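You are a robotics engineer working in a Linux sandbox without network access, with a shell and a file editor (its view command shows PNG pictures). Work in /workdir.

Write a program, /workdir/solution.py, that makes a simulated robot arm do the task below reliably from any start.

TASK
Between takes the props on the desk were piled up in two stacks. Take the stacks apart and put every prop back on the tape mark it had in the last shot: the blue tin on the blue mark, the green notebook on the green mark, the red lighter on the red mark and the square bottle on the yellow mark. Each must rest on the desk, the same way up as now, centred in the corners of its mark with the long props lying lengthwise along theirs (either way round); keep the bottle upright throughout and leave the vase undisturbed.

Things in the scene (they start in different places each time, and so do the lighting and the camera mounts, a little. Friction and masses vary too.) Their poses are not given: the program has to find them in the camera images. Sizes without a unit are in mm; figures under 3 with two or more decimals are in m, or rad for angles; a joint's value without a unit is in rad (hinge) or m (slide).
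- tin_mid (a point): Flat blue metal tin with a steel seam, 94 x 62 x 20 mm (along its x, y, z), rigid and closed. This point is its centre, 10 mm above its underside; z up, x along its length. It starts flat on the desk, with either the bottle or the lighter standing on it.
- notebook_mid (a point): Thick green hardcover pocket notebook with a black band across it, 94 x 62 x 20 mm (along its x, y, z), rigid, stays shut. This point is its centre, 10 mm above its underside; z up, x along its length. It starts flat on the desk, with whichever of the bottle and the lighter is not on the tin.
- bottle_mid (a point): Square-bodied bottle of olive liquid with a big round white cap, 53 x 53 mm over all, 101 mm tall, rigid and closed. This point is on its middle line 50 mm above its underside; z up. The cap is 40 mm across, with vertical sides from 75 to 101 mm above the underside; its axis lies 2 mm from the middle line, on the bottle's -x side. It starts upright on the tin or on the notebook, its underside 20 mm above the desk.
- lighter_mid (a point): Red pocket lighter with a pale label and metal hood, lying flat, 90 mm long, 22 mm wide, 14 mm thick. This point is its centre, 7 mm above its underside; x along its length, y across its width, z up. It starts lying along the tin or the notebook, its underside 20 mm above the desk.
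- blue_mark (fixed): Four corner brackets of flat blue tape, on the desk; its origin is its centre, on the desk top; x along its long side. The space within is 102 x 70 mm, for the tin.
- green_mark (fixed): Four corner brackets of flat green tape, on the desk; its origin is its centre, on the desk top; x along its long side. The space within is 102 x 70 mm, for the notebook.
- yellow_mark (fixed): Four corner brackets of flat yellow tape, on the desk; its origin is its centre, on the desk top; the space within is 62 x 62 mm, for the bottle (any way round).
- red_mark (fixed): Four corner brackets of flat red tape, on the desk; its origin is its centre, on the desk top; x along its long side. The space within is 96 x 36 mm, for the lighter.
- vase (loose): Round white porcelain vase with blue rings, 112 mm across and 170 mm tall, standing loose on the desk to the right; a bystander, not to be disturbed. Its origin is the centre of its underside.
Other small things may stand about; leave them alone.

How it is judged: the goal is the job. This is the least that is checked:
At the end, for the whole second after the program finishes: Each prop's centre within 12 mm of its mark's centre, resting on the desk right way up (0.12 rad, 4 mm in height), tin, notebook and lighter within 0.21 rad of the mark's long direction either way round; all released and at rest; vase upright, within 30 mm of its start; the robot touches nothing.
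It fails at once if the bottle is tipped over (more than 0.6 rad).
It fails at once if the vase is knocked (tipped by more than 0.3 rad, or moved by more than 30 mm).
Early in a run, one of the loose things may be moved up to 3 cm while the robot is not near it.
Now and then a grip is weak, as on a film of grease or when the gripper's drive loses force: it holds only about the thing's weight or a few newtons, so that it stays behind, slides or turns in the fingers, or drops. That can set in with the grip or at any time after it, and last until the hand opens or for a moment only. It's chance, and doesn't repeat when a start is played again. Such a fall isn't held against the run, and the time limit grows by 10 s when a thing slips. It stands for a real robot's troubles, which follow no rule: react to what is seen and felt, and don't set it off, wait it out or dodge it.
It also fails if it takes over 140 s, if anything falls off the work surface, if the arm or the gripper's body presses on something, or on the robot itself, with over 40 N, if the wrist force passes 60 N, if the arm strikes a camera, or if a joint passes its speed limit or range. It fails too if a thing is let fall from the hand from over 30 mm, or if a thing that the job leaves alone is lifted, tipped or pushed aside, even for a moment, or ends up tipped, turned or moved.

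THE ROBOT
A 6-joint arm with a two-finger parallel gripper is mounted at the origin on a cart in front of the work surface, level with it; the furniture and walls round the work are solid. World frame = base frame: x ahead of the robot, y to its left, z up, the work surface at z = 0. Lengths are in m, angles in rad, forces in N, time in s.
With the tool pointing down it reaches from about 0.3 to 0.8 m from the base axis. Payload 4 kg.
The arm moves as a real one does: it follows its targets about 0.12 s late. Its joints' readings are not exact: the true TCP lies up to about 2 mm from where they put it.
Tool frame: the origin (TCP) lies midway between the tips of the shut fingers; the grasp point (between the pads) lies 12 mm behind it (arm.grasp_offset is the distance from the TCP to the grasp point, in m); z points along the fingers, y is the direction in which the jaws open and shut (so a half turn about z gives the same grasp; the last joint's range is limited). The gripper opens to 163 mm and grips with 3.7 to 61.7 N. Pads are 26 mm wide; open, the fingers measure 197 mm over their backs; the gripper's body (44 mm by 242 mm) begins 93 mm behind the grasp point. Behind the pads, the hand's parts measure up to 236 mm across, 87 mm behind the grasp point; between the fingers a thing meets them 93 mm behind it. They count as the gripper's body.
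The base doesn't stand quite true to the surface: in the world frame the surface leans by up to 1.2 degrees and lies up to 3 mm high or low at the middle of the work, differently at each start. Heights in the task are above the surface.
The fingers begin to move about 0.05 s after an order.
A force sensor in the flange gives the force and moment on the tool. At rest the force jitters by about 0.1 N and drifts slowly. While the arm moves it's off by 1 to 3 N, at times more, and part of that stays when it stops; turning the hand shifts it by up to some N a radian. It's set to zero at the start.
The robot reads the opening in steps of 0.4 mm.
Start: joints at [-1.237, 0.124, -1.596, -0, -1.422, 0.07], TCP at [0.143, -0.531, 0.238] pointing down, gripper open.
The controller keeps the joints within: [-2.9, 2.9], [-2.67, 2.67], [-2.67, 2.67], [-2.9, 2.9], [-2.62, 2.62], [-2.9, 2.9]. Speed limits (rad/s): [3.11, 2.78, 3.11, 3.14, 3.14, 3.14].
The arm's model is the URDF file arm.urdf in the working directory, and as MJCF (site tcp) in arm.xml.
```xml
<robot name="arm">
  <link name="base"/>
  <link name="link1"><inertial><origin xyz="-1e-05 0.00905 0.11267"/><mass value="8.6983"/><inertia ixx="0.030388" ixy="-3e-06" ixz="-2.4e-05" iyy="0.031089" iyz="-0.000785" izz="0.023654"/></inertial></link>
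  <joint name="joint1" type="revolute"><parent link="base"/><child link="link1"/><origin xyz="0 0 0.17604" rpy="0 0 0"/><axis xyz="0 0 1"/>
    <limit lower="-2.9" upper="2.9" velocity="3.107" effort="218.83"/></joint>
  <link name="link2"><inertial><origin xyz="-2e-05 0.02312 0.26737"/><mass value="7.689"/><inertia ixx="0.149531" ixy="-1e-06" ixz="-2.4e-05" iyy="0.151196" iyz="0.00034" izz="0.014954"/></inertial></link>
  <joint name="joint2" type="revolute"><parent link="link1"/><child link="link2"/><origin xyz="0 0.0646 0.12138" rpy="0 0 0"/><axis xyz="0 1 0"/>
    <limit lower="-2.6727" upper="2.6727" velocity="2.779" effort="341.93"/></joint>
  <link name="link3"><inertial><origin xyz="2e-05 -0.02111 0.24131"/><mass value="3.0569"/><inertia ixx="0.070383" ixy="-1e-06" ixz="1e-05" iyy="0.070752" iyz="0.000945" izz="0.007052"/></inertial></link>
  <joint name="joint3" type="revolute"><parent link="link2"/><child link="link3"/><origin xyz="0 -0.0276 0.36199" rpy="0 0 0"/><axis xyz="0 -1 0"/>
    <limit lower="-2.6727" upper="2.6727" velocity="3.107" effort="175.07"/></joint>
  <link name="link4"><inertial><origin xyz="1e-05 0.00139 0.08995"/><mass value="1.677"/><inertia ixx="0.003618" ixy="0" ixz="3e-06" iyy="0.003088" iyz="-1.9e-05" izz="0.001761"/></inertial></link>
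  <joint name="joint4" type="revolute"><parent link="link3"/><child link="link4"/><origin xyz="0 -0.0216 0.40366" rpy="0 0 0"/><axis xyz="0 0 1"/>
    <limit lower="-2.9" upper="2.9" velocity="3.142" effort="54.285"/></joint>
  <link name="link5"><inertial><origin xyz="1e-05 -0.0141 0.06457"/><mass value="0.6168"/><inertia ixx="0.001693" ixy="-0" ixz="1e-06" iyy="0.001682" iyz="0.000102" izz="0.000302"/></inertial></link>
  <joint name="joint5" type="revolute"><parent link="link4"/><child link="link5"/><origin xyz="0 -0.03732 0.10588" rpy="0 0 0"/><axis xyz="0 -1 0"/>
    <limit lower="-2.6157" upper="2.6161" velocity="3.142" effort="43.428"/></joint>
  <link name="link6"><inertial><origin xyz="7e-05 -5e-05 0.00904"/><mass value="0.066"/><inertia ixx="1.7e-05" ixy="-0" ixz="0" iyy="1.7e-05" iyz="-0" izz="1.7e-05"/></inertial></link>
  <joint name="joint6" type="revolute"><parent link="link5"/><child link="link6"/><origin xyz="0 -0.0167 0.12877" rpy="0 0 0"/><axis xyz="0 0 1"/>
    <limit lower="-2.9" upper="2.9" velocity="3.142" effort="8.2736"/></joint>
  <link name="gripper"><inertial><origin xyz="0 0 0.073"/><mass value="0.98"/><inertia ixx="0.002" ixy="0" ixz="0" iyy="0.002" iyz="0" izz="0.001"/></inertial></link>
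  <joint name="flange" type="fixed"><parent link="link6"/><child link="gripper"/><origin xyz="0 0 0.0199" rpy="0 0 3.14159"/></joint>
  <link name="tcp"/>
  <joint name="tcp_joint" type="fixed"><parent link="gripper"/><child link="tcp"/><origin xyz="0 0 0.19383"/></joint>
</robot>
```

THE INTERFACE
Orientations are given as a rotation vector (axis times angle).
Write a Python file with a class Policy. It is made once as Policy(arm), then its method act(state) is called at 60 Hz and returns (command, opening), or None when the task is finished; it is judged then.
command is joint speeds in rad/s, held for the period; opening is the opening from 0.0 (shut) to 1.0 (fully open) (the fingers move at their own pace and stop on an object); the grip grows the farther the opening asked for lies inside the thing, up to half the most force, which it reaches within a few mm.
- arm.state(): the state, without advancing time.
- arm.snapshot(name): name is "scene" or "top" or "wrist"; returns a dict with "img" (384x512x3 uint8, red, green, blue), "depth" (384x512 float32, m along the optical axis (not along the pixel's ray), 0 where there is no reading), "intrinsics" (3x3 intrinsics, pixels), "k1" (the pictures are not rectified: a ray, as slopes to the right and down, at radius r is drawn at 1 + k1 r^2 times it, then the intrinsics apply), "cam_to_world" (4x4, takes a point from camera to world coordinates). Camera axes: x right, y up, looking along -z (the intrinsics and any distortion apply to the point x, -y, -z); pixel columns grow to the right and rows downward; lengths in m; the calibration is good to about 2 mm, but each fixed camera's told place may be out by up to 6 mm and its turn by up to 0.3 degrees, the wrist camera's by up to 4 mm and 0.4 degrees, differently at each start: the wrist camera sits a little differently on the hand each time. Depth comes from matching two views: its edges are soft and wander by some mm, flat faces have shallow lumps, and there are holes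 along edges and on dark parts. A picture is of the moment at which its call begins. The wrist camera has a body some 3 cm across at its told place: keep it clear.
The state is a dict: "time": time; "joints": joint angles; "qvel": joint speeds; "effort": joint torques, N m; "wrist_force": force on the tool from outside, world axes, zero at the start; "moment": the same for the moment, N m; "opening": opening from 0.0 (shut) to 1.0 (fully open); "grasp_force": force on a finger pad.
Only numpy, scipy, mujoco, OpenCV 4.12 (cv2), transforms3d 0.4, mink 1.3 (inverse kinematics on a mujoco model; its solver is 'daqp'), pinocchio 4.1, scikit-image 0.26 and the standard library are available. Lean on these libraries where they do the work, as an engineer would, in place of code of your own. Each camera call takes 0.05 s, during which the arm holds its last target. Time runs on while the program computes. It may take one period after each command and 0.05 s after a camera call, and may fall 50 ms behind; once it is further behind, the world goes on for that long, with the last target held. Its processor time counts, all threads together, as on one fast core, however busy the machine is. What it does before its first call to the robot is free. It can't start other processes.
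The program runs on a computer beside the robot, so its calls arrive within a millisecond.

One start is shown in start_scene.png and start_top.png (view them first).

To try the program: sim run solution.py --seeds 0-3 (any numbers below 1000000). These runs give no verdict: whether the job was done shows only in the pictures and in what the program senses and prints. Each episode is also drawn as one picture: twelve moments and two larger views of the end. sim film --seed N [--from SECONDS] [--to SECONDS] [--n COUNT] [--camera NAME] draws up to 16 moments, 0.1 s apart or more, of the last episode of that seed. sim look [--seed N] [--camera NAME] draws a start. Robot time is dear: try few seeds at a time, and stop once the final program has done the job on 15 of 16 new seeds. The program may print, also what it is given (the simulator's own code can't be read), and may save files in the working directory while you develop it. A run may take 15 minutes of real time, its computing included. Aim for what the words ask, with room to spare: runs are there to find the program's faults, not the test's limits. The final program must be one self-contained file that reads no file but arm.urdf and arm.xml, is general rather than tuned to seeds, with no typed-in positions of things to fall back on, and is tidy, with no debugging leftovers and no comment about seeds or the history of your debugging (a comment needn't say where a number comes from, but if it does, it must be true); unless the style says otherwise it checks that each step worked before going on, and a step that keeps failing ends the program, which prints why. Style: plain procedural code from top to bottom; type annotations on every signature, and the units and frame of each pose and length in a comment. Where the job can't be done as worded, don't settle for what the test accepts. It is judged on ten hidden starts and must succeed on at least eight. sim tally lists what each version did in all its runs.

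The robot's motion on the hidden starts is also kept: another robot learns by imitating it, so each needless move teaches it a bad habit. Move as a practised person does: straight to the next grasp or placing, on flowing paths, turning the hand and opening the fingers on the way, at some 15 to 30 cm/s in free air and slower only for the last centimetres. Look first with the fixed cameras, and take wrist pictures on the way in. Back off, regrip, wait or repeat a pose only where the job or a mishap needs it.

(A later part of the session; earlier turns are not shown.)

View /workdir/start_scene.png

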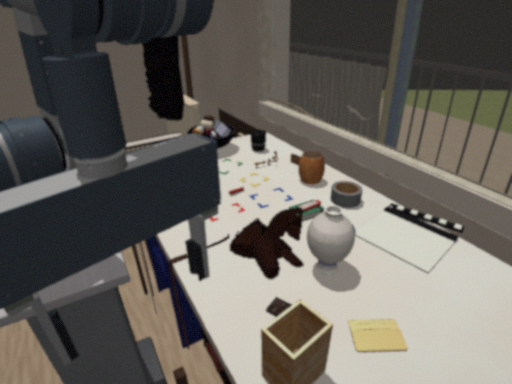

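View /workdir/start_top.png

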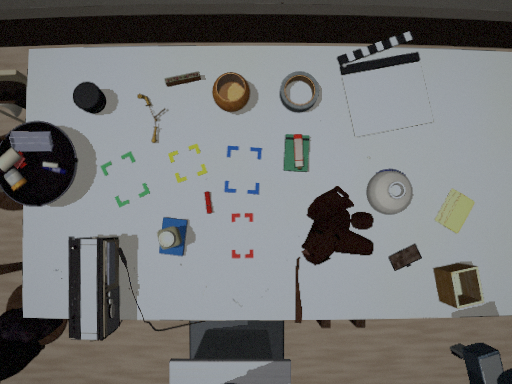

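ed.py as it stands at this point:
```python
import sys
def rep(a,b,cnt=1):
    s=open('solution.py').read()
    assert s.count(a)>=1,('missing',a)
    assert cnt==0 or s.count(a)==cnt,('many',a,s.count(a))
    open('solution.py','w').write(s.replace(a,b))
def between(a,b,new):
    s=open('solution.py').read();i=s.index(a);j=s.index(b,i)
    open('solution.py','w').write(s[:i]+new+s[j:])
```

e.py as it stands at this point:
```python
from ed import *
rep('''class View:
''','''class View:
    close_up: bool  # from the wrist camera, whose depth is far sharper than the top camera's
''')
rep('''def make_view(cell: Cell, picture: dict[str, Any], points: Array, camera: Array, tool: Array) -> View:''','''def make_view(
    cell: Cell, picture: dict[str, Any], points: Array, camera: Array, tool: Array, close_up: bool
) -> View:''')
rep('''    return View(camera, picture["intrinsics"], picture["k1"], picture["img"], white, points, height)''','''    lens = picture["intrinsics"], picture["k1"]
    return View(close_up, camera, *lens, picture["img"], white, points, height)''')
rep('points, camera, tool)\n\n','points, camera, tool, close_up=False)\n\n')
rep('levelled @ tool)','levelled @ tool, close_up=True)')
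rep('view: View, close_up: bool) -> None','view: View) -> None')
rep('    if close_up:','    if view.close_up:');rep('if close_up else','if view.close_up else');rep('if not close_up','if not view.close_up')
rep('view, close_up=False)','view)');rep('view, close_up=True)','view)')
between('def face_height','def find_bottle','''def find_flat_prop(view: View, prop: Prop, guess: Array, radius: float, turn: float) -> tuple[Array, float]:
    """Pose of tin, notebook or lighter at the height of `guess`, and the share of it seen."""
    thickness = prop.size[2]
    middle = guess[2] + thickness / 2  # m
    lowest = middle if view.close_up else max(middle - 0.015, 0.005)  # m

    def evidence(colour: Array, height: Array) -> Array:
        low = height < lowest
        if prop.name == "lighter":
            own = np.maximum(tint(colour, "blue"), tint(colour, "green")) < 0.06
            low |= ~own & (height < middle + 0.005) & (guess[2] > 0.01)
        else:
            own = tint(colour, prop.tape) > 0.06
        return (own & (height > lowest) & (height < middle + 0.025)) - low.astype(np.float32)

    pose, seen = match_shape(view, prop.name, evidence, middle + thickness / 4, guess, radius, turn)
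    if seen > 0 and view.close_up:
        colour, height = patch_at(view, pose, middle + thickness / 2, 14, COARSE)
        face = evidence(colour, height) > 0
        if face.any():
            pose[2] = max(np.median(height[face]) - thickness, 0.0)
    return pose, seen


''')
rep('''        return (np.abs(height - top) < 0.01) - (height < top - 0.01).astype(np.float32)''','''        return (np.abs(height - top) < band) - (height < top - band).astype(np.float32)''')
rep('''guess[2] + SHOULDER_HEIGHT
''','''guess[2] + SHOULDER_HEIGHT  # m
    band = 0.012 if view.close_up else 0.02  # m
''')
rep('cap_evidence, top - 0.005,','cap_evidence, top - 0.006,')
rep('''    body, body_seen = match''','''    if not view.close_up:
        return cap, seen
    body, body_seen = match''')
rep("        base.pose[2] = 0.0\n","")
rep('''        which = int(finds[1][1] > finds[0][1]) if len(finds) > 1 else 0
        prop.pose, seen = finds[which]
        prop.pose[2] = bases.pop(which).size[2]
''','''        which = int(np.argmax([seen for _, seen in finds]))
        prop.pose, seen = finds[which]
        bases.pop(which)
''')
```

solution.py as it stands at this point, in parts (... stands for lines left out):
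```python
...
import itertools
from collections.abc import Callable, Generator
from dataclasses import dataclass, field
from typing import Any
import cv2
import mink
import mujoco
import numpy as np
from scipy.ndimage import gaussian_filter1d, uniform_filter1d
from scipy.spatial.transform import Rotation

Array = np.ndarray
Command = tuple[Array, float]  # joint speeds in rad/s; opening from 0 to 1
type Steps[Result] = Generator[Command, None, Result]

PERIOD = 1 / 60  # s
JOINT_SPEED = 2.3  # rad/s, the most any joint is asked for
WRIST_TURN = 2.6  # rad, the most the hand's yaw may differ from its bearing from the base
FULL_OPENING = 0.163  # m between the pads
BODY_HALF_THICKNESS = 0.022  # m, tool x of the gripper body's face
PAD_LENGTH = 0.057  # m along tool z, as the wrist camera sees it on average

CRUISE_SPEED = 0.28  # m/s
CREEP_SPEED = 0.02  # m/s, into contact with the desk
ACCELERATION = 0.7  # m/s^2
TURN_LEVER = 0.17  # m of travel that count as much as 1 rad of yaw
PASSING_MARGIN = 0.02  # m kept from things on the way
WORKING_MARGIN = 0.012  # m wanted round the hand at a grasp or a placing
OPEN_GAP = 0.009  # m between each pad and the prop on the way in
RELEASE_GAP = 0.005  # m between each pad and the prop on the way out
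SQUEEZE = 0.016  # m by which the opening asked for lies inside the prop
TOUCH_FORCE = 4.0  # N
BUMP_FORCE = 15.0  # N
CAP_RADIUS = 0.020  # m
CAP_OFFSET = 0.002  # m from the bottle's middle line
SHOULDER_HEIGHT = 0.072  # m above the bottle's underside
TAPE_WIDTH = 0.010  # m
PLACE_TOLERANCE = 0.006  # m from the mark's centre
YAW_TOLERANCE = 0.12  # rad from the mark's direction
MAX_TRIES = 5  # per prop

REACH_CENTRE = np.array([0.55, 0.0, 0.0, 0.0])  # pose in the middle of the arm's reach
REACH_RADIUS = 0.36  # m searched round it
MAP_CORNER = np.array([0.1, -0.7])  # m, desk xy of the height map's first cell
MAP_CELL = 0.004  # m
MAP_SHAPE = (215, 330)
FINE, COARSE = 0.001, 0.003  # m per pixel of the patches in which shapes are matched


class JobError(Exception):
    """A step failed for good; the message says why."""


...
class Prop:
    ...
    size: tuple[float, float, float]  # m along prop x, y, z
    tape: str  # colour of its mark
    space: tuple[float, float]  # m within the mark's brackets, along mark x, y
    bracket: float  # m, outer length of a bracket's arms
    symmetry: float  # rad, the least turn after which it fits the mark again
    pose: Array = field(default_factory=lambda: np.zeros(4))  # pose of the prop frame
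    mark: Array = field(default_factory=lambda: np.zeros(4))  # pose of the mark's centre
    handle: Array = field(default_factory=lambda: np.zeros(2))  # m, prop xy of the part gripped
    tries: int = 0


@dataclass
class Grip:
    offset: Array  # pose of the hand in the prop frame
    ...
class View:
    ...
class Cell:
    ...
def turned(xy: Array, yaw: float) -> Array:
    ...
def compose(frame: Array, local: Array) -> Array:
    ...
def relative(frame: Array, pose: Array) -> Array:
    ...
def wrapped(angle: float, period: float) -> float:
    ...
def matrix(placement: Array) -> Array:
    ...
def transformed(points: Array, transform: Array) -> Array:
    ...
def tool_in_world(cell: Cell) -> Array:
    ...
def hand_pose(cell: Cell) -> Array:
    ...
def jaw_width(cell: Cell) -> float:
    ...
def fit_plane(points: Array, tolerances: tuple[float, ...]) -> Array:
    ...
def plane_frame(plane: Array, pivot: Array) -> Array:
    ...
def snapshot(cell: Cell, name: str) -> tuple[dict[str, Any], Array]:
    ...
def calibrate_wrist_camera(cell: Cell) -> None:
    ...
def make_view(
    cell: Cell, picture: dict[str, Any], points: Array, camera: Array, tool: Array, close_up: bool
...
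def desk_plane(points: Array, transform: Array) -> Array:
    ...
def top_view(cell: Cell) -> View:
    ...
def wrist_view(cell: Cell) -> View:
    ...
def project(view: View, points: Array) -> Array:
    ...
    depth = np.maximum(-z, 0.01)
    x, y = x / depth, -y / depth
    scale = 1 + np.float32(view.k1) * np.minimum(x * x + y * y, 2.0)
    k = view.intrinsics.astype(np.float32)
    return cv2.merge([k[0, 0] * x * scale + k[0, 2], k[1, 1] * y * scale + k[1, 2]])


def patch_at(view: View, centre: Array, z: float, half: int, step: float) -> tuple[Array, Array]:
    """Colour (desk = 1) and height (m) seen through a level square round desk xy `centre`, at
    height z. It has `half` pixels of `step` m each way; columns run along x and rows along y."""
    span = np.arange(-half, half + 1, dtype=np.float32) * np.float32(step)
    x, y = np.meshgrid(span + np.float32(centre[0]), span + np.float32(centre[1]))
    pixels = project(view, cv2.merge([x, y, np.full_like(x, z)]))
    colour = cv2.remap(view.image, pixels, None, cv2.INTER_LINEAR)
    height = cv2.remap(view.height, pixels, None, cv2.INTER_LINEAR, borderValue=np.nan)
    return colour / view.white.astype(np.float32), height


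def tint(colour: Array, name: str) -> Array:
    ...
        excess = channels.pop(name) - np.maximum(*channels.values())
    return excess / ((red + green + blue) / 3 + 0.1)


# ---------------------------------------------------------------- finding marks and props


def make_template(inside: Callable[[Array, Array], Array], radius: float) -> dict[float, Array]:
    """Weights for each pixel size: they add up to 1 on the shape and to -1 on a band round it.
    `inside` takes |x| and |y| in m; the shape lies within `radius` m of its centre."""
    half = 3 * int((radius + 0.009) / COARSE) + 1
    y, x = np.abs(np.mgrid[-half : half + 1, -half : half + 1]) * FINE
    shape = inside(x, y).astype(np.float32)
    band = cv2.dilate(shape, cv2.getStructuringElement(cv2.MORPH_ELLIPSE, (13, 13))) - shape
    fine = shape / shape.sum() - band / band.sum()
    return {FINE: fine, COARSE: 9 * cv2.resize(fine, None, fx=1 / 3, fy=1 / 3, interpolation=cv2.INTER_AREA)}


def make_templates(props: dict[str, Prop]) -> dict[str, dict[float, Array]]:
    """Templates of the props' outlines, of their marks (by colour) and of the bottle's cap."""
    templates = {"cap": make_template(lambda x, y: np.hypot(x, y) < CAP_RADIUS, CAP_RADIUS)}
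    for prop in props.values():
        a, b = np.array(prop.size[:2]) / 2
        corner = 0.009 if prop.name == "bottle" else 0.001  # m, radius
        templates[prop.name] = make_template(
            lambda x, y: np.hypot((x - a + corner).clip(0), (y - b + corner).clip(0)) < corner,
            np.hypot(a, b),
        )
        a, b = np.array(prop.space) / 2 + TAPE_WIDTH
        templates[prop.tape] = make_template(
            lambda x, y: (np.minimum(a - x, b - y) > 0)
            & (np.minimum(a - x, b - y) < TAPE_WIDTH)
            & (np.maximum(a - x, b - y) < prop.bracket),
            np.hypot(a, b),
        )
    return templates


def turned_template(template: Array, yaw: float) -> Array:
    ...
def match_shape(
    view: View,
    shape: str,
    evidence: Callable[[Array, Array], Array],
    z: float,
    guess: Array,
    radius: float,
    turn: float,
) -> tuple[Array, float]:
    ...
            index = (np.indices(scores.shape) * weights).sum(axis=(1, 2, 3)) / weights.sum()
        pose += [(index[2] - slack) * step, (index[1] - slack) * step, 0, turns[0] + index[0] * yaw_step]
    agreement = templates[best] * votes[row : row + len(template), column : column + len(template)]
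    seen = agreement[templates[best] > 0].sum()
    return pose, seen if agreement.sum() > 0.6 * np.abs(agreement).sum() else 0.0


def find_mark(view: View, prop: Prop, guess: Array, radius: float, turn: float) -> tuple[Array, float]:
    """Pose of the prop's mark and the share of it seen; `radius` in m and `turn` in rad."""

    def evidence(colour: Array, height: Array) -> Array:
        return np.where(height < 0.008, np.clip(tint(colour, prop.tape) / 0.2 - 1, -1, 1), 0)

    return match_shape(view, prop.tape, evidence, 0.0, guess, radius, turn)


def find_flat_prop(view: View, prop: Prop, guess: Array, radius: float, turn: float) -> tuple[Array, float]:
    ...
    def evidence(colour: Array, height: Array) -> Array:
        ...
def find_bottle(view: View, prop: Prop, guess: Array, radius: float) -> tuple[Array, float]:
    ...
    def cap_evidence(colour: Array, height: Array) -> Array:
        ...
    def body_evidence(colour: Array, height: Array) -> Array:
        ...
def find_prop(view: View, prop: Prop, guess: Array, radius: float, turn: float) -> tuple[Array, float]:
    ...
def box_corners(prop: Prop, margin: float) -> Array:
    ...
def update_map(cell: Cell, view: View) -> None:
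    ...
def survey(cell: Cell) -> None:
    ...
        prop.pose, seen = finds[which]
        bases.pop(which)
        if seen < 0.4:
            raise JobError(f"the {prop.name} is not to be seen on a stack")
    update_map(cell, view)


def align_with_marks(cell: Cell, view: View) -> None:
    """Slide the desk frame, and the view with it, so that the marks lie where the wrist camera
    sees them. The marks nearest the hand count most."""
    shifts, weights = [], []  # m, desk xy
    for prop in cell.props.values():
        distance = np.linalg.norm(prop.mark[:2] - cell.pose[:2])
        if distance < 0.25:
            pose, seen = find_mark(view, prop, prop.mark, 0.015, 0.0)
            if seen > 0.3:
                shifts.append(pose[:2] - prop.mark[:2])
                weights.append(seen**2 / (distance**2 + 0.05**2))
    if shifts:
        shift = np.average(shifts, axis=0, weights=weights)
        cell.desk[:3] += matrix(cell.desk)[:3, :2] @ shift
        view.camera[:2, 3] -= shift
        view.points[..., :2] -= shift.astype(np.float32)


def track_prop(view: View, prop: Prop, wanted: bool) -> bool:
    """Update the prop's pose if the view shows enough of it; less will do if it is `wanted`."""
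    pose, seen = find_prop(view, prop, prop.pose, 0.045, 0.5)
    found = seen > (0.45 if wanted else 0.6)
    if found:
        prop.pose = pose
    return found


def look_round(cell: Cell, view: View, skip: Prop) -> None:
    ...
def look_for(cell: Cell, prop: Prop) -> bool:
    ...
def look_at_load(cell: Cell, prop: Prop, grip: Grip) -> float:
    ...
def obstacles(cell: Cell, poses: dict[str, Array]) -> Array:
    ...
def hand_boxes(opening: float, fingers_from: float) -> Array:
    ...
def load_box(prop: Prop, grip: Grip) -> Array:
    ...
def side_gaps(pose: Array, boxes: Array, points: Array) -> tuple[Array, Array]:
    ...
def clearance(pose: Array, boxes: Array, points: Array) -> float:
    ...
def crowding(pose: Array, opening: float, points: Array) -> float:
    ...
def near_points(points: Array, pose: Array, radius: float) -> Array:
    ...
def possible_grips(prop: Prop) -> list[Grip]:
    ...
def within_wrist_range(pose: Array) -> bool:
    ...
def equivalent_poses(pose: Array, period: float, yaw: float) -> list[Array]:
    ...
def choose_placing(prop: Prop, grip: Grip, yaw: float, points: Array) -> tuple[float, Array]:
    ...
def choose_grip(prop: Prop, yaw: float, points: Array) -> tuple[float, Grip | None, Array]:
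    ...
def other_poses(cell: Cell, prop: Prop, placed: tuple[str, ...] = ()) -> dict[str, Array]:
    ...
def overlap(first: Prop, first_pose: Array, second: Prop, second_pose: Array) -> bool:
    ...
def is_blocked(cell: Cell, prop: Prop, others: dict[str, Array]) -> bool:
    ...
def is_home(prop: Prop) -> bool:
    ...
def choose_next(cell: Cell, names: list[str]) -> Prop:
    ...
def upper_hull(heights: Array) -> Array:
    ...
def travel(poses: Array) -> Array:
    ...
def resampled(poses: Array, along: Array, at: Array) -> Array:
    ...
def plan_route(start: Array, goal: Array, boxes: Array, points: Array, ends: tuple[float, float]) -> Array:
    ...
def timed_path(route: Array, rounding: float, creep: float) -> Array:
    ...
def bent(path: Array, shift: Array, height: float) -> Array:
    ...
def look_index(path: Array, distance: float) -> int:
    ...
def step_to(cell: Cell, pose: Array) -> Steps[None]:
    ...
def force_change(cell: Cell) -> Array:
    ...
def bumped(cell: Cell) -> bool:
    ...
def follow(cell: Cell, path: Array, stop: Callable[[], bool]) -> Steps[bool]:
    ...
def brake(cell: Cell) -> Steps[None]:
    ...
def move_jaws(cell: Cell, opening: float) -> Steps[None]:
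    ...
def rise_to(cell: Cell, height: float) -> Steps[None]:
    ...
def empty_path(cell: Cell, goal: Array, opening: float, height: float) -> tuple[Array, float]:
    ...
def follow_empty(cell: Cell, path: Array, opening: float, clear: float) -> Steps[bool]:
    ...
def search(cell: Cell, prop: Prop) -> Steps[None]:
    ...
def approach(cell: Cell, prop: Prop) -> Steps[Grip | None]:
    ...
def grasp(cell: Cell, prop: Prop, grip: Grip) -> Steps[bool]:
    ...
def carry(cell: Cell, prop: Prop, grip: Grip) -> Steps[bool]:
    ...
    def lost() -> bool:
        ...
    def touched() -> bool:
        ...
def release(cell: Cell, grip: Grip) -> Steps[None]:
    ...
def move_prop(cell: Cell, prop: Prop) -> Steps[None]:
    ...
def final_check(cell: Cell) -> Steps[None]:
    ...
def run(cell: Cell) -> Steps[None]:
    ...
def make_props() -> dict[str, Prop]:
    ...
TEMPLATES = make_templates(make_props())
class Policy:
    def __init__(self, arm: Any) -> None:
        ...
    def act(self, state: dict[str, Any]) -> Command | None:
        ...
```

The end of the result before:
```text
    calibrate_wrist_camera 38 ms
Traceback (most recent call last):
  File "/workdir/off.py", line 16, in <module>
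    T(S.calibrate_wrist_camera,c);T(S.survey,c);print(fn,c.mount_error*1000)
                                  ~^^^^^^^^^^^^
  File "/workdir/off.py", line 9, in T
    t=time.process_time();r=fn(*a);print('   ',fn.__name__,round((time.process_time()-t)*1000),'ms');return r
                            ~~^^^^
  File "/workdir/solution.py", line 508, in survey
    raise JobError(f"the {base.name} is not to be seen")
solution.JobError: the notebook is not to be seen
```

```bash
cd /workdir; cat > e.py <<'E'
from ed import *
between('    lowest = middle if','    pose, seen = match_shape(view, prop.name','''    blur = 0.0 if view.close_up else 0.015  # m by which a height near an edge may be out

    def evidence(colour: Array, height: Array) -> Array:
        if prop.name == "lighter":
            own = np.maximum(tint(colour, "blue"), tint(colour, "green")) < 0.06
        else:
            own = tint(colour, prop.tape) > 0.06
        low = height < np.where(own, max(middle - blur, 0.006), middle + blur / 2)
        return (own & ~low & (height < middle + 0.025 + blur)) - low.astype(np.float32)

''')
E
python e.py; python off.py
```

```text
    calibrate_wrist_camera 33 ms
    survey 932 ms
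data/h_1799217153.089.pkl [ 0.4  1.3 -1.9]
tin [476.7 132.4   0.   -6.8] [628.5 133.    0.   18.6] [0. 0.]
notebook [635.4 -32.    0.   -8.4] [494.  -18.2   0.   15.2] [0. 0.]
lighter [480.6 131.4  20.   -0.8] [ 686.3 -177.     0.    -0. ] [0. 0.]
bottle [635.4 -33.5  20.   -8.4] [637.  258.    0.   -3.6] [0. 0.]
    choose_next 25 ms
bottle
hand [ 342.5 -315.4  231.9  -81.4] [ 0.   0.  -3.9] [8.5 0.1 5.5]
     [0. 0.]
         green [-2.8  6.3  0.   0.6] 0.34 red [0.2 9.1 0.  1.3] 0.23
hand [608.6 -27.  239.1 -90. ] [ 0.3  2.7 -3.7] [  9.4  46.1 125.1]
     notebook [636.  -32.2   0.1  -8.7] 0.41 bottle [637.7 -31.7  20.   -2.8] 0.90 [-1.8 -0.7]
         blue [-1.8  1.1  0.   0. ] 0.82 green [-0.9 -1.1  0.   0. ] 0.74 red [2.1 0.  0.  0. ] 0.97 yellow [-2.9  0.6  0.   0.8] 0.38
hand [608.3 -29.6 238.7  -0. ] [ 0.   2.7 -3.7] [ 11.5  44.8 123.5]
     tin [464.8 126.7   0.   -1.8] 0.22 notebook [635.2 -31.5   0.   -8.5] 0.27 lighter [472.1 120.4  18.9 -17.7] 0.12 bottle [637.3 -32.1  20.   -4.9] 0.93 [-1.2  0.5]
         blue [-1.9  1.2  0.   0. ] 0.83 green [-0.9 -1.   0.   0. ] 0.71 red [2.1 0.1 0.  0.1] 0.97 yellow [-3.1  1.9  0.   0.8] 0.94
hand [612.1 -29.5 228.9  -0. ] [-0.1  2.6 -3.6] [ 11.2  48.2 140.9]
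     tin [465.1 128.    0.   -6.3] 0.22 notebook [635.4 -31.7   0.1  -8.2] 0.26 lighter [473.9 128.4  19.   -1.4] 0.27 bottle [637.2 -31.8  20.   -7.1] 0.93 [-1.1  0.4]
         blue [-1.8  1.2  0.   0. ] 0.83 green [-0.9 -1.   0.   0. ] 0.73 red [2.1 0.1 0.  0.1] 0.98 yellow [-3.1  1.9  0.   1. ] 0.95
hand [609.8 -29.6 148.2  -0. ] [-0.3  2.9 -3.3] [ 14.2  67.6 188.6]
     tin [467.8 127.2   0.  -12. ] 0.22 notebook [636.2 -32.4   0.   -7.6] 0.22 lighter [485.5 115.2  19.2 -30.8] 0.12 bottle [637.3 -32.2  20.   -2.6] 0.91 [-1.3  0.6]
         blue [-1.5  1.4  0.   0. ] 0.84 green [-0.8 -1.   0.   0. ] 0.77 red [2.1 0.1 0.  0.1] 0.98 yellow [-2.9  1.5  0.   0.3] 0.47
hand [460.1 130.3 236.8  -0. ] [ 0.7  4.2 -2.9] [ 19.7  72.1 199.8]
     tin [475.6 131.2   0.1  -6.2] 0.62 notebook [634.8 -29.1   0.   -3.7] 0.45 lighter [475.3 131.5  19.2  -0.2] 0.90 bottle [636.6 -31.3  20.   -3. ] 0.70 [-2.   0.3]
         blue [-0.2  0.7  0.   0. ] 0.67 green [ 1.  -1.7  0.   0. ] 0.76 red [ 3.7 -0.3  0.   0.7] 0.49 yellow [-1.2  1.2  0.   0.9] 0.94
hand [461.  129.6 223.9  -0. ] [ 0.7  4.2 -2.9] [ 13.8  82.8 217. ]
     tin [475.6 131.3   0.1  -6.4] 0.63 notebook [634.7 -29.    0.   -3.7] 0.44 lighter [475.3 131.5  19.3  -0.1] 0.91 bottle [636.6 -31.1  20.   -2.5] 0.64 [-1.9  0.6]
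         blue [-0.2  0.8  0.   0. ] 0.67 green [ 1.  -1.5  0.   0. ] 0.76 red [ 3.6 -0.4  0.   0.4] 0.49 yellow [-1.2  1.3  0.   0.9] 0.94
hand [459.  128.5 144.9  -0. ] [ 1.   3.7 -2.6] [ 18.1  71.  212.5]
     tin [475.3 131.8   0.   -5.9] 0.62 notebook [624.3 -23.2   0.   20.3] 0.27 lighter [475.3 132.4  19.3  -0. ] 0.91 [-1.9  0.6]
         blue [-1.1  1.2  0.   0.1] 0.46 green [ 0.6 -0.9  0.   0. ] 0.80 red [ 2.6  0.8  0.  -0.5] 0.19 yellow [-2.1  2.2  0.   0.9] 0.49
    calibrate_wrist_camera 40 ms
    survey 1229 ms
data/h_1799217154.082.pkl [3.5 1.  2.2]
tin [457.1 -24.    0.  -11. ] [612.4 282.7   0.  -13.4] [0. 0.]
notebook [646.9 134.6   0.  -24. ] [649.6 -22.2   0.   17.2] [0. 0.]
lighter [643.1 135.6  20.  -29.6] [ 682.3 -170.9    0.   -22.9] [0. 0.]
bottle [461.1 -24.1  20.  -11. ] [486.9 150.9   0.  -22.9] [0. 0.]
    choose_next 29 ms
bottle
hand [ 267.1 -315.7  246.5  -81.3] [0. 0. 2.] [8.5 0.  5.6]
     [0. 0.]
         red [0.2 5.3 0.  1.2] 0.33
hand [438.2 -19.  240.6 -90. ] [-1.1  1.   2.3] [  9.7  30.  121.3]
     tin [458.8 -25.4   0.  -10.8] 0.45 lighter [642.6 152.7  18.3  -0.3] 0.18 bottle [463.1 -22.6  20.    3.2] 0.90 [-1.8 -0.2]
         green [1.9 1.2 0.  1.4] 0.74 red [3.8 1.3 0.  1.2] 0.93 yellow [-0.9 -0.5  0.   0.7] 0.91
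hand [439.4 -19.9 240.3  -0. ] [-1.6  1.   2.3] [  9.4  27.5 123.5]
     tin [459.2 -24.2   0.  -10.9] 0.32 notebook [641.7 138.    0.  -30. ] 0.33 lighter [641.2 137.4  18.9 -30.7] 0.55 bottle [463.2 -22.3  20.    3.4] 0.87 [-0.9  0.3]
         blue [-1.3  1.9  0.   0.1] 0.48 green [1.8 1.5 0.  1.2] 0.40 red [4.2 2.2 0.  1.6] 0.47 yellow [-0.1 -0.1  0.   0.6] 0.93
hand [444.3 -19.9 230.2   0. ] [-1.4  1.   2.2] [ 15.3  28.2 122.2]
     tin [459.1 -24.2   0.1 -10.6] 0.31 notebook [641.8 138.2   0.  -29.2] 0.36 lighter [640.8 137.8  18.9 -30.5] 0.59 bottle [463.2 -23.3  20.    3.5] 0.89 [-1.   1.3]
         blue [-1.2  1.9  0.   0. ] 0.47 green [1.6 1.6 0.  1.4] 0.40 red [4.1 1.7 0.  1. ] 0.47 yellow [-0.3 -0.1  0.   0.6] 0.93
hand [440.5 -21.4 150.6  -0. ] [-1.4  1.   2.2] [ 17.6  51.6 213.3]
     tin [460.  -24.7   0.  -10. ] 0.27 notebook [630.9 134.    0.  -46.8] 0.05 lighter [628.6 128.3  18.2 -57.9] 0.16 bottle [463.3 -22.9  20.    5.2] 0.91 [-1.1  0.5]
         green [1.8 1.1 0.  0.8] 0.39 yellow [-0.2 -0.1  0.   0.6] 0.94
hand [628.9 143.8 238.1   0. ] [-0.3  0.   2.6] [ 16.2  70.  195.5]
     notebook [647.  136.3   0.  -23.4] 0.58 lighter [644.8 137.4  18.9 -27.6] 0.90 [-1.1  0.5]
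         blue [-1.2  1.   0.   0. ] 0.64 green [2.1 1.  0.  1.5] 0.77 red [4.1 1.  0.  1.2] 0.94 yellow [-0.4 -0.9  0.   0.8] 0.92
hand [630.8 145.4 228.8   0. ] [-0.3  0.   2.6] [ 15.1  70.2 210.2]
     notebook [647.1 136.2   0.  -23.3] 0.59 lighter [644.7 137.3  19.  -27.6] 0.90 [-1.1  0.5]
         blue [-1.3  1.   0.   0. ] 0.62 green [2.1 0.9 0.  1.5] 0.77 red [4.1 0.9 0.  1.1] 0.94 yellow [-0.5 -0.9  0.   0.7] 0.93
hand [627.9 143.2 147.1   0. ] [0.3 0.4 2.6] [ 20.1  66.3 219.7]
     notebook [646.6 135.8   0.  -22.9] 0.59 lighter [644.1 137.1  19.1 -27.7] 0.89 [-1.1  0.5]
         blue [-1.7  0.7  0.   0. ] 0.52 green [1.7 0.4 0.  1.5] 0.78 red [3.5 1.4 0.  1.8] 0.53 yellow [-0.6 -1.1  0.   0.1] 0.61
    calibrate_wrist_camera 26 ms
    survey 1275 ms
data/p_1799216935.854.pkl [-2.2  0.4  1.3]
tin [624.9 272.    0.  -20.9] [651.9 128.5   0.  -18.3] [0. 0.]
notebook [483.6 -11.1   0.  -22.9] [471.1 134.4   0.    7.2] [0. 0.]
lighter [486.5 -10.9  20.  -20.9] [680.  -15.8   0.   14.5] [0. 0.]
bottle [624.5 270.   20.  -20.9] [ 682.  -163.     0.   -16.1] [0. 0.]
    choose_next 64 ms
lighter
    calibrate_wrist_camera 16 ms
    survey 1127 ms
data/p_1799216935.900.pkl [-1.  -2.7  0.5]
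tin [463.6 -15.8   0.   22.6] [ 685.1 -163.3    0.     1.7] [0. 0.]
notebook [639.7 137.1   0.   -4.3] [628.2 265.6   0.   -2. ] [0. 0.]
lighter [463.2 -18.7  20.   -3.7] [471.6 163.1   0.   24.6] [0. 0.]
bottle [633.  138.9  20.   -4.3] [635.1 -17.    0.  -12.3] [0. 0.]
    choose_next 52 ms
lighter
    calibrate_wrist_camera 24 ms
    survey 972 ms
data/p_1799216936.060.pkl [ 1.1  0.4 -1.4]
tin [457.9 123.4   0.    3.2] [638.8 254.5   0.    1.1] [0. 0.]
notebook [644.4 -23.2   0.  -17. ] [646.5 120.    0.   23.2] [0. 0.]
lighter [646.4 -20.7  20.  -15.6] [ 667.9 -157.7    0.    -9.7] [0. 0.]
bottle [454.  126.7  20.    3.2] [459.5 -27.7   0.  -10.6] [0. 0.]
    choose_next 25 ms
lighter
    calibrate_wrist_camera 16 ms
    survey 687 ms
data/p_1799216938.529.pkl [-1.5  1.5 -0.1]
tin [674.5 -21.5   0.  -27. ] [636.5 281.1   0.  -25.4] [0. 0.]
notebook [669.9 110.2   0.   11.1] [ 671.9 -174.3    0.   -17.2] [0. 0.]
lighter [678.8 -22.4  20.   12.3] [490.8  -5.    0.    7.4] [0. 0.]
bottle [664.3 104.6  20.   11.1] [484.6 133.    0.   -4. ] [0. 0.]
    choose_next 29 ms
lighter
```

```bash
cd /workdir; cat > e.py <<'E'
from ed import *
rep('FINE, COARSE = 0.001, 0.003','FINE, COARSE = 0.001, 0.004')
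rep('''Command = tuple[Array, float]  # joint speeds in rad/s; opening from 0 to 1
''','''Command = tuple[Array, float]  # joint speeds in rad/s; opening from 0 to 1
Evidence = Callable[[Array, Array], Array]  # colour, height -> +1 (shape), -1 (not), 0 (can't tell)
Template = dict[float, Array]  # per pixel size: rows of x, y (m, the shape's frame) and weight
''')
between('def make_template(','def make_templates','''def make_template(inside: Callable[[Array, Array], Array]) -> Template:
    """Sample points with weights that add up to 1 on a shape and to -1 on a band round it.
    The fine ones hug its outline. `inside` takes |x| and |y| in m."""
    x, y = (np.indices((80, 80)) + 0.5) * FINE
    shape = inside(x, y).astype(np.uint8)
    depth, gap = (cv2.distanceTransform(mask, cv2.DIST_L2, 5) * FINE for mask in (shape, 1 - shape))
    template = {}
    for step, inward, outward, count in ((FINE, 0.0035, 0.0035, 80), (COARSE, 1.0, 0.0075, 28)):
        rows = []
        for sign, region in ((1, (depth > 0) & (depth < inward)), (-1, (gap > 0) & (gap < outward))):
            quarter = np.c_[x[region], y[region], np.full(region.sum(), sign / count / 4)]
            quarter = quarter[np.linspace(0, len(quarter) - 1, count).astype(int)]
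            rows += [quarter * [flip_x, flip_y, 1] for flip_x in (1, -1) for flip_y in (1, -1)]
        template[step] = np.concatenate(rows).astype(np.float32)
    return template


''')
between('def make_templates','def find_mark','''def make_templates(props: dict[str, Prop]) -> dict[str, Template]:
    """Templates of the props' outlines, of their marks (by colour) and of the bottle's cap."""
    templates = {"cap": make_template(lambda x, y: np.hypot(x, y) < CAP_RADIUS)}
    for prop in props.values():
        a, b = np.array(prop.size[:2]) / 2
        corner = 0.009 if prop.name == "bottle" else 0.001  # m, radius
        templates[prop.name] = make_template(
            lambda x, y: np.hypot((x - a + corner).clip(0), (y - b + corner).clip(0)) < corner
        )
        a, b = np.array(prop.space) / 2 + TAPE_WIDTH
        templates[prop.tape] = make_template(
            lambda x, y: (np.minimum(a - x, b - y) > 0)
            & (np.minimum(a - x, b - y) < TAPE_WIDTH)
            & (np.maximum(a - x, b - y) < prop.bracket)
        )
    return templates


def best_fit(
    view: View, template: Template, evidence: Evidence, guess: Array, radius: float, turn: float, step: float
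) -> tuple[Array, float]:
    """Try a template at every `step` m within `radius` m, and within `turn` rad, of the pose
    `guess`, whose z is the height of the shape. Returns the best pose and the share of the shape
    seen there, which is 0 if the picture speaks against it."""
    points, slack = template[step], round(radius / step)
    half = slack + int(np.hypot(*template[COARSE][:, :2].T).max() / step) + 3
    votes = evidence(*patch_at(view, guess, half, step))
    if (votes > 0).sum() * step**2 < 2e-4:
        return guess, 0.0

    def cells(xy: Array, yaw: float) -> Array:
        return (np.rint(turned(xy, yaw) / step).astype(int) + half) @ [1, len(votes)]

    yaw_step = 0.03 if step == FINE else 0.1  # rad
    turns = yaw_step * np.arange(-round(turn / yaw_step), round(turn / yaw_step) + 1)
    shifts = np.mgrid[-slack : slack + 1, -slack : slack + 1].reshape(2, -1).T
    offsets = shifts @ [1, len(votes)]
    scores = np.array([votes.take(offsets[:, None] + cells(points[:, :2], guess[3] + t)) @ points[:, 2] for t in turns])
    weights = np.exp((scores - scores.max()) / (0.03 if step == FINE else 0.001))
    weights /= weights.sum()
    pose = guess + np.r_[weights.sum(axis=0) @ shifts * step, 0, weights.sum(axis=1) @ turns]
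    spread = template[COARSE]
    agreement = votes.take(offsets[weights.sum(axis=0).argmax()] + cells(spread[:, :2], pose[3])) * spread[:, 2]
    return pose, agreement[spread[:, 2] > 0].sum() if agreement.sum() > 0.6 * np.abs(agreement).sum() else 0.0


def match_shape(
    view: View, shape: str, evidence: Evidence, z: float, guess: Array, radius: float, turn: float
) -> tuple[Array, float]:
    """Fit a shape at height z (m), within `radius` m and `turn` rad of the pose `guess`.
    Returns its pose, at the height of `guess`, and the share of it that was seen."""
    template, start = TEMPLATES[shape], np.r_[guess[:2], z, guess[3]]

    def refined(pose: Array) -> tuple[Array, float]:
        return best_fit(view, template, evidence, pose, 0.005, min(turn, 0.09), FINE)

    def searched(pose: Array) -> tuple[Array, float]:
        rough, seen = best_fit(view, template, evidence, pose, min(radius, 0.045), turn, COARSE)
        return refined(rough) if seen > 0 or rough is not pose else (pose, 0.0)

    if radius > 0.06:
        # Try the places where the evidence is thickest.
        half = round(radius / COARSE)
        window = 2 * int(np.abs(template[FINE][:, :2]).max() / COARSE) + 1
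        votes = evidence(*patch_at(view, start, half, COARSE))
        density = cv2.blur((votes > 0).astype(np.float32), (window, window), borderType=cv2.BORDER_CONSTANT)
        pose, seen = start, 0.0
        for _ in range(5):
            peak = cv2.minMaxLoc(density)[3]
            cv2.circle(density, peak, round(0.05 / COARSE), 0.0, -1)
            find = searched(start + np.r_[(np.array(peak) - half) * COARSE, 0, 0])
            pose, seen = max((pose, seen), find, key=lambda each: each[1])
            if seen > 0.7:
                break
    else:
        pose, seen = refined(start) if turn < 0.6 else (start, 0.0)
        if seen == 0 or np.abs(pose - start)[:2].max() > 0.004 or abs(pose[3] - start[3]) > 0.07:
            pose, seen = searched(start)
    return np.r_[pose[:2], guess[2], pose[3]], seen


''')
rep('''def patch_at(view: View, centre: Array, z: float, half: int, step: float) -> tuple[Array, Array]:
    """Colour (desk = 1) and height (m) seen through a level square round desk xy `centre`, at
    height z. It has''','''def patch_at(view: View, centre: Array, half: int, step: float) -> tuple[Array, Array]:
    """Colour (desk = 1) and height (m) seen through a level square round the point `centre`
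    (m, desk frame). It has''')
rep('np.full_like(x, z)]','np.full_like(x, centre[2])]')
rep('patch_at(view, pose, middle + thickness / 2, 14, COARSE)','patch_at(view, pose + [0, 0, thickness, 0], 10, COARSE)')
rep('''    handle: Array''','''    mark_weight: float = 20.0  # how well the mark has been seen so far, in 1/m^2
    handle: Array''')
between('def align_with_marks','def track_prop','''def align_with_marks(cell: Cell, view: View) -> None:
    """Slide the desk frame, and the view with it, so that the marks lie where the wrist camera
    sees them, then correct each mark by what is left. Marks near the hand count most."""
    sightings = []
    for prop in cell.props.values():
        distance = np.linalg.norm(prop.mark[:2] - cell.pose[:2])
        if distance < 0.25:
            pose, seen = find_mark(view, prop, prop.mark, 0.016, 0.06)
            if seen > 0.3:
                sightings.append((prop, pose - prop.mark, seen**2 / (distance**2 + 0.05**2)))
    if sightings:
        _, errors, weights = zip(*sightings)
        shift = np.average(errors, axis=0, weights=weights) * [1, 1, 0, 0]
        cell.desk[:3] += matrix(cell.desk)[:3, :3] @ shift[:3]
        view.camera[:3, 3] -= shift[:3]
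        view.points = transformed(view.points, matrix(np.r_[-shift[:3], 0, 0, 0]))
        for prop, error, weight in sightings:
            prop.mark_weight += weight
            prop.mark = prop.mark + (error - shift) * weight / prop.mark_weight


''')
E
python e.py; python off.py
```

```text
    calibrate_wrist_camera 33 ms
    survey 366 ms
data/h_1799217153.089.pkl [ 0.4  1.3 -1.9]
tin [476.7 132.8   0.   -6.6] [628.4 133.1   0.   18.3] [0. 0.]
notebook [635.3 -32.    0.   -7.9] [493.9 -18.3   0.   15. ] [0. 0.]
lighter [472.9 131.1  20.   -0.4] [ 686.5 -176.9    0.    -0. ] [0. 0.]
bottle [635.4 -33.   20.   -7.9] [637.  258.    0.   -3.7] [0. 0.]
    choose_next 23 ms
bottle
hand [ 342.5 -315.4  231.9  -81.4] [ 0.   0.  -3.9] [7.8 0.  5.6]
     [0. 0.]
         green [-2.5  5.8  0.   0.7] 0.32 red [-0.2  8.2  0.   0.9] 0.19
hand [608.6 -27.  239.1 -90. ] [ 0.3  2.6 -3.7] [ 9.3 10.8 14.1]
     tin [476.3 133.3   0.   -3.7] 0.02 notebook [636.3 -31.6   0.1  -8. ] 0.36 bottle [638.  -31.9  20.   -4.4] 0.83 [-2.  -0.2]
         blue [-0.9  0.6  0.   0. ] 0.77 green [-0.2 -0.4  0.   0.1] 0.68 red [ 1.  0.  0. -0.] 0.94 yellow [-2.9  0.6  0.   0.9] 0.36
hand [608.4 -29.5 238.7  -0. ] [-0.1  2.7 -3.7] [14.2 11.7 15.3]
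     tin [471.4 128.8   0.   -4.4] 0.28 notebook [635.3 -31.2   0.   -8.1] 0.21 lighter [475.1 130.3  18.7  -0.4] 0.20 bottle [638.1 -31.7  20.   -3.9] 0.89 [-2.  -0.2]
         blue [-0.7  0.3  0.   0. ] 0.77 green [-0.2 -0.2  0.   0.1] 0.67 red [ 0.6  0.   0.  -0. ] 0.93 yellow [-3.1  1.9  0.   1.2] 0.89
hand [612.2 -29.6 228.9  -0. ] [-0.1  2.7 -3.6] [ 8.8 11.9 14.4]
     tin [474.7 128.9   0.   -6.1] 0.23 notebook [635.3 -32.    0.   -7.9] 0.29 lighter [476.4 130.   18.9   0.2] 0.14 bottle [638.2 -31.5  20.   -3.9] 0.89 [-2.  -0.2]
         blue [-0.4  0.2  0.   0. ] 0.77 green [-0.1 -0.1  0.   0.1] 0.68 red [ 0.2  0.   0.  -0. ] 0.94 yellow [-3.1  1.9  0.   1.4] 0.89
hand [609.8 -29.6 148.2  -0. ] [-0.3  2.9 -3.3] [ 9.1 11.2 14.2]
     tin [460.1 130.1   0.   -7.2] 0.21 notebook [635.3 -32.    0.   -7.7] 0.24 lighter [472.8 130.7  19.2  -0.1] 0.21 bottle [637.6 -31.7  20.   -3.3] 0.94 [-1.5  0.1]
         blue [-0.1  0.2  0.   0. ] 0.79 green [-0.1 -0.   0.   0. ] 0.72 red [ 0.1  0.   0.  -0. ] 0.95 yellow [-2.9  1.2  0.   0.7] 0.43
hand [460.1 130.2 236.8  -0. ] [ 1.3  4.4 -3. ] [ 7.9 10.3 13.7]
     tin [475.2 130.8   0.1  -6.6] 0.58 notebook [637.3 -30.2   0.   -7.2] 0.45 lighter [474.1 131.3  19.3   0. ] 0.54 bottle [633.8 -29.4  20.   30.7] 0.67 [ 0.8 -1.8]
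         blue [ 0.5 -0.4  0.   0. ] 0.63 green [ 0.9 -0.8  0.   0. ] 0.71 red [ 1.2 -0.3  0.   0.3] 0.47 yellow [-1.   0.7  0.   0.1] 0.89
hand [460.4 129.4 223.9  -0. ] [ 1.5  4.3 -2.9] [ 8.1 10.1 11.8]
     tin [474.9 130.9   0.1  -6.2] 0.61 notebook [637.2 -30.    0.   -7.8] 0.43 lighter [474.3 131.4  19.4   0.9] 0.57 bottle [633.8 -29.   20.   31.6] 0.64 [ 1.1 -1.7]
         blue [ 0.2 -0.2  0.   0. ] 0.62 green [ 0.7 -0.4  0.   0. ] 0.71 red [ 1.  -0.2  0.   0.1] 0.48 yellow [-1.   0.5  0.   0. ] 0.90
hand [458.3 128.4 144.9  -0. ] [ 1.5  4.2 -2.6] [ 7.4  9.6 12.8]
     tin [474.7 130.9   0.   -6.2] 0.60 notebook [636.4 -31.4   0.   -8.5] 0.37 lighter [474.6 131.6  19.4   0.7] 0.58 [ 1.1 -1.7]
         blue [-0.1 -0.1  0.   0.4] 0.41 green [ 0.2 -0.1  0.   0. ] 0.73 red [ 0.6  0.5  0.  -0.3] 0.16 yellow [-1.3  0.7  0.   0.1] 0.47
    calibrate_wrist_camera 21 ms
    survey 665 ms
data/h_1799217154.082.pkl [3.5 1.  2.2]
tin [457.3 -23.9   0.  -11.3] [612.3 282.7   0.  -13.6] [0. 0.]
notebook [646.6 134.3   0.  -24.1] [649.6 -22.2   0.   17.2] [0. 0.]
lighter [642.4 135.9  20.  -29.2] [ 682.2 -171.     0.   -22.9] [0. 0.]
bottle [461.2 -24.6  20.  -11.3] [486.9 150.9   0.  -22.9] [0. 0.]
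    choose_next 60 ms
bottle
hand [ 267.1 -315.7  246.5  -81.3] [0. 0. 2.] [13.2  0.1 10.9]
     [0. 0.]
         red [ 0.4  3.8  0.  -0. ] 0.31
hand [438.2 -19.  240.6 -90. ] [-1.1  1.   2.3] [14.7 10.3 25.4]
     tin [459.  -24.9   0.  -10.5] 0.43 notebook [647.3 138.1   0.9 -22. ] 0.05 lighter [641.9 136.   18.5 -29.5] 0.16 bottle [463.3 -22.7  20.    3.1] 0.81 [-2.  -0.1]
         green [1.  0.9 0.  0.1] 0.70 red [3.9 1.4 0.  1.2] 0.94 yellow [-0.3 -0.2  0.   0.3] 0.82
hand [439.3 -19.9 240.3  -0. ] [-1.   1.2  2.3] [15.4 12.3 21.5]
     tin [458.4 -24.    0.  -11.2] 0.27 notebook [647.5 137.8   0.  -23.1] 0.33 lighter [644.9 135.6  18.9 -28.8] 0.54 bottle [464.1 -22.1  20.    3.1] 0.81 [-2.  -0.1]
         blue [-1.9  1.1  0.   0.1] 0.41 green [1.  0.7 0.  0.5] 0.37 red [3.9 1.9 0.  1.6] 0.47 yellow [-0.1 -0.   0.   0.1] 0.85
hand [443.7 -20.1 230.2   0. ] [-1.   1.3  2.2] [14.6 11.8 25.9]
     tin [458.4 -24.2   0.1 -11. ] 0.26 notebook [647.6 137.9   0.  -23.1] 0.36 lighter [644.3 136.   18.9 -28.8] 0.59 bottle [463.9 -22.3  20.    3.1] 0.84 [-2.  -0.1]
         blue [-1.9  1.1  0.   0.1] 0.40 green [0.8 0.6 0.  0.5] 0.37 red [3.9 1.4 0.  1.1] 0.47 yellow [-0.1 -0.1  0.   0.1] 0.86
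hand [440.1 -21.7 150.6  -0. ] [-0.9  1.3  2.2] [13.2 12.6 22.1]
     tin [459.  -24.6   0.  -10.1] 0.23 notebook [646.6 136.2   0.  -23.3] 0.12 lighter [643.  134.   18.2 -30.5] 0.12 bottle [463.9 -22.4  20.    3.1] 0.88 [-2.  -0.1]
         green [0.9 0.5 0.  0.4] 0.37 yellow [-0.1 -0.   0.   0. ] 0.89
hand [628.4 143.4 238.1   0. ] [-0.2  0.1  2.6] [14.7 16.4 25.6]
     tin [459.5 -25.7   0.  -10.6] 0.02 notebook [646.6 136.3   0.  -23.9] 0.57 lighter [644.1 137.7  18.9 -27.5] 0.77 [-2.  -0.1]
         blue [-0.9  0.5  0.   0. ] 0.58 green [0.9 0.1 0.  0. ] 0.73 red [4.1 0.9 0.  1.2] 0.94 yellow [-0.  -0.3  0.   0.1] 0.84
hand [630.7 145.3 228.8   0. ] [-0.1  0.   2.6] [15.3 19.9 24.4]
     tin [460.9 -25.8   0.  -12.2] 0.02 notebook [646.7 136.3   0.  -23.9] 0.57 lighter [644.3 137.5  18.9 -27.5] 0.68 [-2.  -0.1]
         blue [-0.6  0.3  0.   0. ] 0.55 green [0.6 0.1 0.  0. ] 0.71 red [4.  0.9 0.  1.2] 0.94 yellow [-0.  -0.2  0.   0.1] 0.85
hand [627.7 143.2 147.1   0. ] [0.1 0.2 2.6] [14.6 18.6 25.5]
     notebook [646.4 136.3   0.  -23.2] 0.58 lighter [644.  137.3  19.  -27.6] 0.63 [-2.  -0.1]
         blue [-0.7  0.4  0.   0. ] 0.45 green [0.2 0.  0.  0. ] 0.75 red [3.9 1.2 0.  1.6] 0.52 yellow [-0.  -0.2  0.   0. ] 0.56
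    calibrate_wrist_camera 22 ms
    survey 536 ms
data/p_1799216935.854.pkl [-2.2  0.4  1.3]
tin [625.1 272.5   0.  -19.9] [651.9 128.6   0.  -18.2] [0. 0.]
notebook [483.9 -11.    0.  -22.9] [471.  134.4   0.    7.1] [0. 0.]
lighter [486.  -10.7  20.  -20.1] [680.  -15.8   0.   14.1] [0. 0.]
bottle [624.2 270.1  20.  -19.9] [ 682.  -162.9    0.   -16.4] [0. 0.]
    choose_next 24 ms
lighter
    calibrate_wrist_camera 17 ms
    survey 355 ms
data/p_1799216935.900.pkl [-1.  -2.7  0.5]
tin [464. -16.   0.  23.] [ 685.2 -163.3    0.     1.7] [0. 0.]
notebook [639.4 137.1   0.   -4. ] [629.  265.5   0.   -1.9] [0. 0.]
lighter [462.2 -18.1  20.   -3.7] [471.6 163.1   0.   24.6] [0. 0.]
bottle [633.4 138.9  20.   -4. ] [635.1 -17.    0.  -12.6] [0. 0.]
    choose_next 23 ms
lighter
    calibrate_wrist_camera 12 ms
    survey 349 ms
data/p_1799216936.060.pkl [ 1.1  0.4 -1.4]
tin [458. 124.   0.   4.] [638.7 254.4   0.    1.5] [0. 0.]
notebook [644.8 -23.    0.  -17.2] [646.4 120.    0.   23.2] [0. 0.]
lighter [649.2 -21.4  20.  -15.5] [ 667.9 -157.7    0.    -9.7] [0. 0.]
bottle [454.  127.3  20.    4. ] [459.5 -27.7   0.  -10.4] [0. 0.]
    choose_next 23 ms
lighter
    calibrate_wrist_camera 13 ms
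    survey 346 ms
data/p_1799216938.529.pkl [-1.5  1.5 -0.1]
tin [673.8 -21.9   0.  -25.5] [636.5 281.1   0.  -25.4] [0. 0.]
notebook [670.  110.7   0.   11.2] [ 671.9 -174.4    0.   -17.2] [0. 0.]
lighter [678.  -22.8  20.   12.8] [490.9  -5.    0.    7.4] [0. 0.]
bottle [667.  108.2  20.   11.2] [484.6 133.    0.   -4.1] [0. 0.]
    choose_next 25 ms
lighter
```

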